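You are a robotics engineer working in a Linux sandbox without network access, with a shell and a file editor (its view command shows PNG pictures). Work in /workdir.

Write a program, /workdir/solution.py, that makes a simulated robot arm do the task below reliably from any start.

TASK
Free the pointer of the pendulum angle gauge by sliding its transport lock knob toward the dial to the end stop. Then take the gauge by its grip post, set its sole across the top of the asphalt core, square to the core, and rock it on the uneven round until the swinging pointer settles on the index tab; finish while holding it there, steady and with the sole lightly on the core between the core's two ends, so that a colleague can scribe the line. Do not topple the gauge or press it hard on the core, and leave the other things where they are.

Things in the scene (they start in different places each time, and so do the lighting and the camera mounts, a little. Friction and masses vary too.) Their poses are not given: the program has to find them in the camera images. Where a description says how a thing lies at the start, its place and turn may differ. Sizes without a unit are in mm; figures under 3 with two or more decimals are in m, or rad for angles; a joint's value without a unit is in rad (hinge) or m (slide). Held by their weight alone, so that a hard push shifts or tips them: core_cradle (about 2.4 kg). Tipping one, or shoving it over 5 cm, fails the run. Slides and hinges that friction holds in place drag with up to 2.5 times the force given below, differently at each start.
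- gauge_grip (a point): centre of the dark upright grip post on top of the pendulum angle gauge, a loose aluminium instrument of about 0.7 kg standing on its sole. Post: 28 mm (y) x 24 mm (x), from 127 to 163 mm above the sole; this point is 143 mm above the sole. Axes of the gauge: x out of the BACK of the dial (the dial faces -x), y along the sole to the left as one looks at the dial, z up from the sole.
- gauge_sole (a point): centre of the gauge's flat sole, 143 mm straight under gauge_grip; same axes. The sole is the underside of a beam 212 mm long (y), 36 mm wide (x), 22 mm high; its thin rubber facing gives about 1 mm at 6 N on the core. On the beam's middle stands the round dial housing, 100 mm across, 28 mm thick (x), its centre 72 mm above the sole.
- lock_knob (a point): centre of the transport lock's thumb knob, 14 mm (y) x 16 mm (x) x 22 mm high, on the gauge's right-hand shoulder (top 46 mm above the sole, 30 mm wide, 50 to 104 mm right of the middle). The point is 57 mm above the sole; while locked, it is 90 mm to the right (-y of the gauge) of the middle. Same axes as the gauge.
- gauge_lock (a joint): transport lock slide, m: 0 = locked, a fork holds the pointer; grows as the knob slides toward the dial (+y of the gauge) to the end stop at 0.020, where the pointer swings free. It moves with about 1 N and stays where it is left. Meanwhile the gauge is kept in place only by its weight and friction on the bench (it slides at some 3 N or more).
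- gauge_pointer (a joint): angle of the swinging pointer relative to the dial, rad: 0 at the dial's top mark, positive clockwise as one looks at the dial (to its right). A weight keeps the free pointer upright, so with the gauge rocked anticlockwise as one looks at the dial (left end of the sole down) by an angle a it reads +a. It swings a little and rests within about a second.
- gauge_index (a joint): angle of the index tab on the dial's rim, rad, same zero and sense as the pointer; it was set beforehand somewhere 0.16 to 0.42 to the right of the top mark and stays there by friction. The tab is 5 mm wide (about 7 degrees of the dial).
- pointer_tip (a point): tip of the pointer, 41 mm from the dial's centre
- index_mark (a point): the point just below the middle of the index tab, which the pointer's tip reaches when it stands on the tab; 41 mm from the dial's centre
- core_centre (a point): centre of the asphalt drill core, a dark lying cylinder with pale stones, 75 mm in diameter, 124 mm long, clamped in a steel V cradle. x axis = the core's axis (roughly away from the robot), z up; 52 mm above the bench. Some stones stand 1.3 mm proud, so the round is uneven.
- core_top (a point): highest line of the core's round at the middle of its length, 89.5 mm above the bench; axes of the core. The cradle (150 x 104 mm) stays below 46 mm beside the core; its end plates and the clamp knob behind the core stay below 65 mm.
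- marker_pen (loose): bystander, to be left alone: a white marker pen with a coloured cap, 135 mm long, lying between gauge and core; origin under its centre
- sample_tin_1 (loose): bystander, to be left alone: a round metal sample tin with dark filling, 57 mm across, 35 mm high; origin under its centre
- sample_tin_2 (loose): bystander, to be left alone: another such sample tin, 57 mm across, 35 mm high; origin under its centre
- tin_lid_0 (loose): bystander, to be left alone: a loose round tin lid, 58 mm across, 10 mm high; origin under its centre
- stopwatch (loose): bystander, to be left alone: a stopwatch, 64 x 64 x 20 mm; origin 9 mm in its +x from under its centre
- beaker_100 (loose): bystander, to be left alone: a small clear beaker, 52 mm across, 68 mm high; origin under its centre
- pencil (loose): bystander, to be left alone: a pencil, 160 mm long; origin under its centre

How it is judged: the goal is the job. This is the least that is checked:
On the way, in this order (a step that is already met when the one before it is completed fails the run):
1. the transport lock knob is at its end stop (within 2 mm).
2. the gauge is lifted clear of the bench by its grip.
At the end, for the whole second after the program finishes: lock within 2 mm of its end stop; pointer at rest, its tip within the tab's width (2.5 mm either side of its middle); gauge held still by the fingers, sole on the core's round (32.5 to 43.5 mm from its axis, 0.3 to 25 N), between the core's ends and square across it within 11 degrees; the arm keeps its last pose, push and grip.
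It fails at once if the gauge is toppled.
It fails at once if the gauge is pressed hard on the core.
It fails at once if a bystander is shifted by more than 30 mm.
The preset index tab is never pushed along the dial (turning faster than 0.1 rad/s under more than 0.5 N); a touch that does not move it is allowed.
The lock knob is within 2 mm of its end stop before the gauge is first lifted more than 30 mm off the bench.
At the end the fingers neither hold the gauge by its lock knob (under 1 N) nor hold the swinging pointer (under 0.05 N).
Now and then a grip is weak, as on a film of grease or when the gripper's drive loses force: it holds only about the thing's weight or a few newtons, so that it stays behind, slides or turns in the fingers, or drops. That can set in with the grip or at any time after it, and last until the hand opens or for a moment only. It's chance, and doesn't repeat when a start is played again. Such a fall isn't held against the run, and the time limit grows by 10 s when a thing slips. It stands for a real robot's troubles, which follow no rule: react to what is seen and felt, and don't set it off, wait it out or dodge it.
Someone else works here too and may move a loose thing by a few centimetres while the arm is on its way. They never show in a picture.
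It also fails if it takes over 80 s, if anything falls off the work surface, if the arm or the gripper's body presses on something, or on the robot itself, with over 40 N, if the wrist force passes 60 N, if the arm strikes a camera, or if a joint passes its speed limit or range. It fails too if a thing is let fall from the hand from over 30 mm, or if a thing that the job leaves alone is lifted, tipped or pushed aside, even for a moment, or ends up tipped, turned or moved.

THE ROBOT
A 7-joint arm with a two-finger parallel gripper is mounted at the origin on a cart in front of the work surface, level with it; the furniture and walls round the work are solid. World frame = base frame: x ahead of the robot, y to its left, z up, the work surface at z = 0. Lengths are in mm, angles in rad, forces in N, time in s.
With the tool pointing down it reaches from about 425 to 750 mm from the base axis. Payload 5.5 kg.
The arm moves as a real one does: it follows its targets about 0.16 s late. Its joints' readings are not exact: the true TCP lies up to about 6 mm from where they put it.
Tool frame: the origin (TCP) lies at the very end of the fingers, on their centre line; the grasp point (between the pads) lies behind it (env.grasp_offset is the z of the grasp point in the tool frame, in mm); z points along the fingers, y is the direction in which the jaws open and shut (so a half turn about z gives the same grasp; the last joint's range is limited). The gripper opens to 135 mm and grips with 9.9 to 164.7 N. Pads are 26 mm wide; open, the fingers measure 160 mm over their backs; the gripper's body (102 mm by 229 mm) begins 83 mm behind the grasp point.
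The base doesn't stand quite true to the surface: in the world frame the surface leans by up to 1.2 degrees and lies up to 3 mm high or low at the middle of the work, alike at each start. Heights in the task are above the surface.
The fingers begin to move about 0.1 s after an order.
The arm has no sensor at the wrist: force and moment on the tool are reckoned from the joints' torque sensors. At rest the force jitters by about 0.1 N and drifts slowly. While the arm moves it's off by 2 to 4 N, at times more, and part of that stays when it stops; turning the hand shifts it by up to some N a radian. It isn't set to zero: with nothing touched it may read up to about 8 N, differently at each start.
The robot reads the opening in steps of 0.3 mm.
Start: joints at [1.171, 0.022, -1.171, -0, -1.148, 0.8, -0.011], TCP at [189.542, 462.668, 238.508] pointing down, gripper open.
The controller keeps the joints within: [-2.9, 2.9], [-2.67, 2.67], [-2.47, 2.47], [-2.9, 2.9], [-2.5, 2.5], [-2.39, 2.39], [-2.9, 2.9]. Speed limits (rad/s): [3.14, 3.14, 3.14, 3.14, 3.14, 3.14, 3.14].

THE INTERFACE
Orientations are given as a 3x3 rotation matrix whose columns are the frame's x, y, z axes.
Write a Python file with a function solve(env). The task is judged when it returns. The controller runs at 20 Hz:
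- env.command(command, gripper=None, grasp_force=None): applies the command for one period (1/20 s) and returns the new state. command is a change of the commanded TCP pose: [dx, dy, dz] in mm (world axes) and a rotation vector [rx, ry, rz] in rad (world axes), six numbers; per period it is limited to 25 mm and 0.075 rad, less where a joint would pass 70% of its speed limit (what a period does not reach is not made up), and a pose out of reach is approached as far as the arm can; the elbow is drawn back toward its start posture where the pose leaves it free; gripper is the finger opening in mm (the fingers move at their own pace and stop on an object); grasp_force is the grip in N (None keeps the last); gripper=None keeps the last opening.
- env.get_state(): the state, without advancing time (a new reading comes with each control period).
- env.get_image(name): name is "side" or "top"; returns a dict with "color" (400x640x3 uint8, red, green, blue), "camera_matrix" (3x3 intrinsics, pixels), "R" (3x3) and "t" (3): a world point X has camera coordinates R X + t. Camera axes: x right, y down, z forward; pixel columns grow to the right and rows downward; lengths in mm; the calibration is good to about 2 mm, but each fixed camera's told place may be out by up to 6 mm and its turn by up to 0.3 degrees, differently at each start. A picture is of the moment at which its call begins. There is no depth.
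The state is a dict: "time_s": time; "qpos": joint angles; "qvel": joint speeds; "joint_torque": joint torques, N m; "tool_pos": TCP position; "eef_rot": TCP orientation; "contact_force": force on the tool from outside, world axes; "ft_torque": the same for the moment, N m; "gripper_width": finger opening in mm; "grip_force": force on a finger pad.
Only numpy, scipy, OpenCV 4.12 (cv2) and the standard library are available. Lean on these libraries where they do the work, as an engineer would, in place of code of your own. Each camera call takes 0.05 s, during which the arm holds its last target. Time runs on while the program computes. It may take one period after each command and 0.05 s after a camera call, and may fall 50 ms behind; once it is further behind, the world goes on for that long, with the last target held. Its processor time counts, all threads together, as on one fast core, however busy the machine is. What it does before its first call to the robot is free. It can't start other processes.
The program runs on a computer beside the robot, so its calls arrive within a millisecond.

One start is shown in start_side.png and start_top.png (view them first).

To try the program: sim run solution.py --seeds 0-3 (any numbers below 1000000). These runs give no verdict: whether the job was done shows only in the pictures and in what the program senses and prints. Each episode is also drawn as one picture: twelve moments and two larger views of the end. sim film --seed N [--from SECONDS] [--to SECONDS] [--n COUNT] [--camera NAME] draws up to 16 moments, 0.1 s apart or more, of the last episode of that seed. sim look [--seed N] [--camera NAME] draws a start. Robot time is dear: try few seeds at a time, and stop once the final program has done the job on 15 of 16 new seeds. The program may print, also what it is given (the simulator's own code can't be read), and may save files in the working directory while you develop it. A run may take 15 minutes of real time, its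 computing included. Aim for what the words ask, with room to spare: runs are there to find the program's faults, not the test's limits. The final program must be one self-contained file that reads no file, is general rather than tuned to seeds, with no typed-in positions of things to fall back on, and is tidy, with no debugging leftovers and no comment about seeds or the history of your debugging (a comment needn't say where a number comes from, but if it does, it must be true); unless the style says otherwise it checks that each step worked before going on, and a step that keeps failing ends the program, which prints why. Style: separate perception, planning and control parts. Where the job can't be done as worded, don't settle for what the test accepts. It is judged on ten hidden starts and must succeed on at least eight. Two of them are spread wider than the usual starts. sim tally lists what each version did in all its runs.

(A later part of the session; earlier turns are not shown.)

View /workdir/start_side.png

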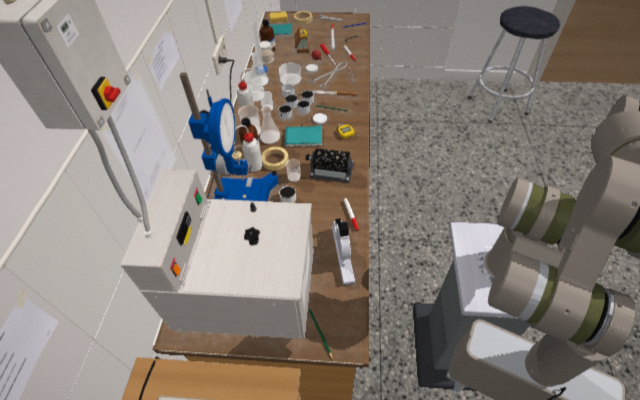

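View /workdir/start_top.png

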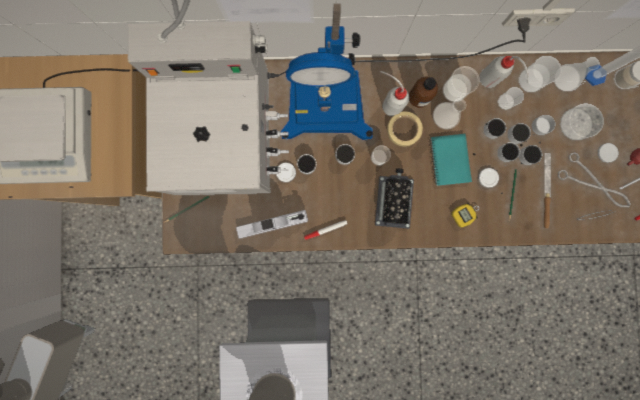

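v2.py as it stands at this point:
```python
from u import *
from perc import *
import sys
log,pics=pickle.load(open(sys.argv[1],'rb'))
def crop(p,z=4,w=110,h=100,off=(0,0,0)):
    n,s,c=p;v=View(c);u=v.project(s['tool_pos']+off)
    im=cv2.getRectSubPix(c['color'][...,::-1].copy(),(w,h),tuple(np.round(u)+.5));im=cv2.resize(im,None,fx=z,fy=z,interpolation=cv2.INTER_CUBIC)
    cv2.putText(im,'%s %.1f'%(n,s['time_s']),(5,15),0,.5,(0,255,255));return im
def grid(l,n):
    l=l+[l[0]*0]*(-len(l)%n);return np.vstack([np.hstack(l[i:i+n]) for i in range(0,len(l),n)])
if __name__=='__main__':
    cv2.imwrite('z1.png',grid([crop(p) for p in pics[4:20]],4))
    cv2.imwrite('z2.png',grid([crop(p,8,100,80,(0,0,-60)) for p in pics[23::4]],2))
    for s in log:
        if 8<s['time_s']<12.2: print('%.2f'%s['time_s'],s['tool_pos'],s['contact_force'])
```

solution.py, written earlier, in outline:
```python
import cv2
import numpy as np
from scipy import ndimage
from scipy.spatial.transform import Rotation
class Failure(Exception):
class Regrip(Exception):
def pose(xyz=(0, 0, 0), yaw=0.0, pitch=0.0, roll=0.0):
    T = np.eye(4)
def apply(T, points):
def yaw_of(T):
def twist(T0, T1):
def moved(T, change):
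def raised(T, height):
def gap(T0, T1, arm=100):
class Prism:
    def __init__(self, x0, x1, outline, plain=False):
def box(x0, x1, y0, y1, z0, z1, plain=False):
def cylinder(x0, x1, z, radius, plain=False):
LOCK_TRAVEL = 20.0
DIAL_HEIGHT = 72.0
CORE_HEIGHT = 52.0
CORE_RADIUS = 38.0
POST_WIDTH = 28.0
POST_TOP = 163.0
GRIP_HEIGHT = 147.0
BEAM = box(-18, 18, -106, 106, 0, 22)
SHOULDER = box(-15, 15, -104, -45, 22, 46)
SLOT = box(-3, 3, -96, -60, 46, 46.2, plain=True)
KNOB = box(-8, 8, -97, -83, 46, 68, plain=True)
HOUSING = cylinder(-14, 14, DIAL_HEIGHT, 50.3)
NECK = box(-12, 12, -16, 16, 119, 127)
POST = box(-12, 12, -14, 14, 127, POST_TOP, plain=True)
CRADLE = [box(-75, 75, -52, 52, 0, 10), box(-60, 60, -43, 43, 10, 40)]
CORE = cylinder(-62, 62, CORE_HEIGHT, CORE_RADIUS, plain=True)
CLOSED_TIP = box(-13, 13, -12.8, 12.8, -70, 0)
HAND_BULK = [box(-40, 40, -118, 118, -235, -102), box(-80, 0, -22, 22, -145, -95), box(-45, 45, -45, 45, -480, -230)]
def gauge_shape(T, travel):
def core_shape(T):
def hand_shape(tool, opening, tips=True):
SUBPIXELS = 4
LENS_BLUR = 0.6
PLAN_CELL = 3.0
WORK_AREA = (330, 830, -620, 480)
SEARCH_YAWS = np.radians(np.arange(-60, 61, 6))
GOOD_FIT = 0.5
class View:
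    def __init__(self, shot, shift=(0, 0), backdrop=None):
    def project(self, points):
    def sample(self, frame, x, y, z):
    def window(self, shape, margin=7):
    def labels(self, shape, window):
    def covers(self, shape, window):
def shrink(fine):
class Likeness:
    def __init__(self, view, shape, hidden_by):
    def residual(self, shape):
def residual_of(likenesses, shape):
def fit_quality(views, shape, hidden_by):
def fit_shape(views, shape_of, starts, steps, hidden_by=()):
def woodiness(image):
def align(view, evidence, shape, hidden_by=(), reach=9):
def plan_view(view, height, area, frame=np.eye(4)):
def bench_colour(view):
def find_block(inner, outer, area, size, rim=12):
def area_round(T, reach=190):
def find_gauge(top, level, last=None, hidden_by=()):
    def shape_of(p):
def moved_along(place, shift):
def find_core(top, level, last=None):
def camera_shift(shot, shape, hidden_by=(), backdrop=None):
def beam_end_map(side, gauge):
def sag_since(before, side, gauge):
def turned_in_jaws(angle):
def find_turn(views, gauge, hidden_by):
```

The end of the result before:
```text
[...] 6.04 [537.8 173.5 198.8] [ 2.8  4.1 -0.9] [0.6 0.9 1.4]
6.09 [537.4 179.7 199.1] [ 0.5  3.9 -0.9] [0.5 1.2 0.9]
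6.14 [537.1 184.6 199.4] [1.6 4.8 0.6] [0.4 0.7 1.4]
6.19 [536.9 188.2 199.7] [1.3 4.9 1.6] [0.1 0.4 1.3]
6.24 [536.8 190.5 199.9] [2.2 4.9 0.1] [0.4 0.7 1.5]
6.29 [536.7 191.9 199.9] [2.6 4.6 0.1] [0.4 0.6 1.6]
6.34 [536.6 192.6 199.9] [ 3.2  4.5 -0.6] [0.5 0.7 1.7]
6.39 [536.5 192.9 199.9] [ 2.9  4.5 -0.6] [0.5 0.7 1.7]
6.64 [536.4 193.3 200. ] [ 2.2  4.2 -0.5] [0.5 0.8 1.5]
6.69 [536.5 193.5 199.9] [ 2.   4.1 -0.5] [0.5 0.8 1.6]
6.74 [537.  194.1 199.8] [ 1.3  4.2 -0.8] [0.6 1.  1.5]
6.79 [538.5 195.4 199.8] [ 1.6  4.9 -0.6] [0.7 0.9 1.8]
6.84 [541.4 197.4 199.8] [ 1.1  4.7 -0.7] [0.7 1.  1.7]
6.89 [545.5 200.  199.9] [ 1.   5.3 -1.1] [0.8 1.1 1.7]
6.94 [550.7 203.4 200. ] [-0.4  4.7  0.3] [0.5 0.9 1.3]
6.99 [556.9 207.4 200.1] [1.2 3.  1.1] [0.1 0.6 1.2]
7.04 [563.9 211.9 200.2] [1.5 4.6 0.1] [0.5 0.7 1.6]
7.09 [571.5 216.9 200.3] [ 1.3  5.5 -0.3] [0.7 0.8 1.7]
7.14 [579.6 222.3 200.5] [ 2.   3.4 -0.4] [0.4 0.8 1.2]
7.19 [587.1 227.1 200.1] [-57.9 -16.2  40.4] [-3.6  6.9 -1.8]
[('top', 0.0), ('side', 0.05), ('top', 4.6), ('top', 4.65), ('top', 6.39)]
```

```bash
cd /workdir && python3 - data/run_2984.pkl <<E
from v2 import *
import solution as S
sh=pickle.load(open('data/run_2984.pkl.j','rb'))[0]
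ims=[]
last=None
for i in (0,3,4):
    n,s,c=pics[i]; v=S.View(c,sh['top'] if i else (0,0))
    T=np.eye(4);T[:3,:3]=s['eef_rot'];T[:3,3]=s['tool_pos']
    hand=S.hand_shape(T,s['gripper_width']) if i else ()
    g,t=S.find_gauge(v,0,last,hand)
    q=S.fit_quality([v],S.gauge_shape(g,t),hand)
    print(g[:3,3],S.yaw_of(g),t,q, None if last is None else S.fit_quality([v],S.gauge_shape(last,0),hand))
    im=cv2.resize(c['color'][...,::-1],None,fx=3,fy=3,interpolation=cv2.INTER_CUBIC)
    for solid,TT in S.gauge_shape(g,t):
        uv=(v.project(S.apply(TT,solid.vertices))+.5)*3
        cv2.polylines(im,[cv2.convexHull(uv.astype(np.int32))],True,(0,255,0))
    u=(v.project(np.array([550,150,0.]))*3).astype(int)
    ims.append(cv2.getRectSubPix(im,(600,600),(float(u[0]),float(u[1]))))
    last=g
cv2.imwrite('z1.png',np.hstack(ims))
E
```

View /workdir/z1.png

```text
[515.66 181.19   0.  ] 0.23121026916677767 -3.006308895462728 0.8127166686133676 None
[525.82 190.48   0.  ] 0.22686783959883375 -2.1881004744850405 0.8157397617765708 0.6040671123369268
[628.22 262.62   0.  ] 0.0012099735921645143 -0.5195667225439714 0.9820580970144902 0.6617536774613545
```

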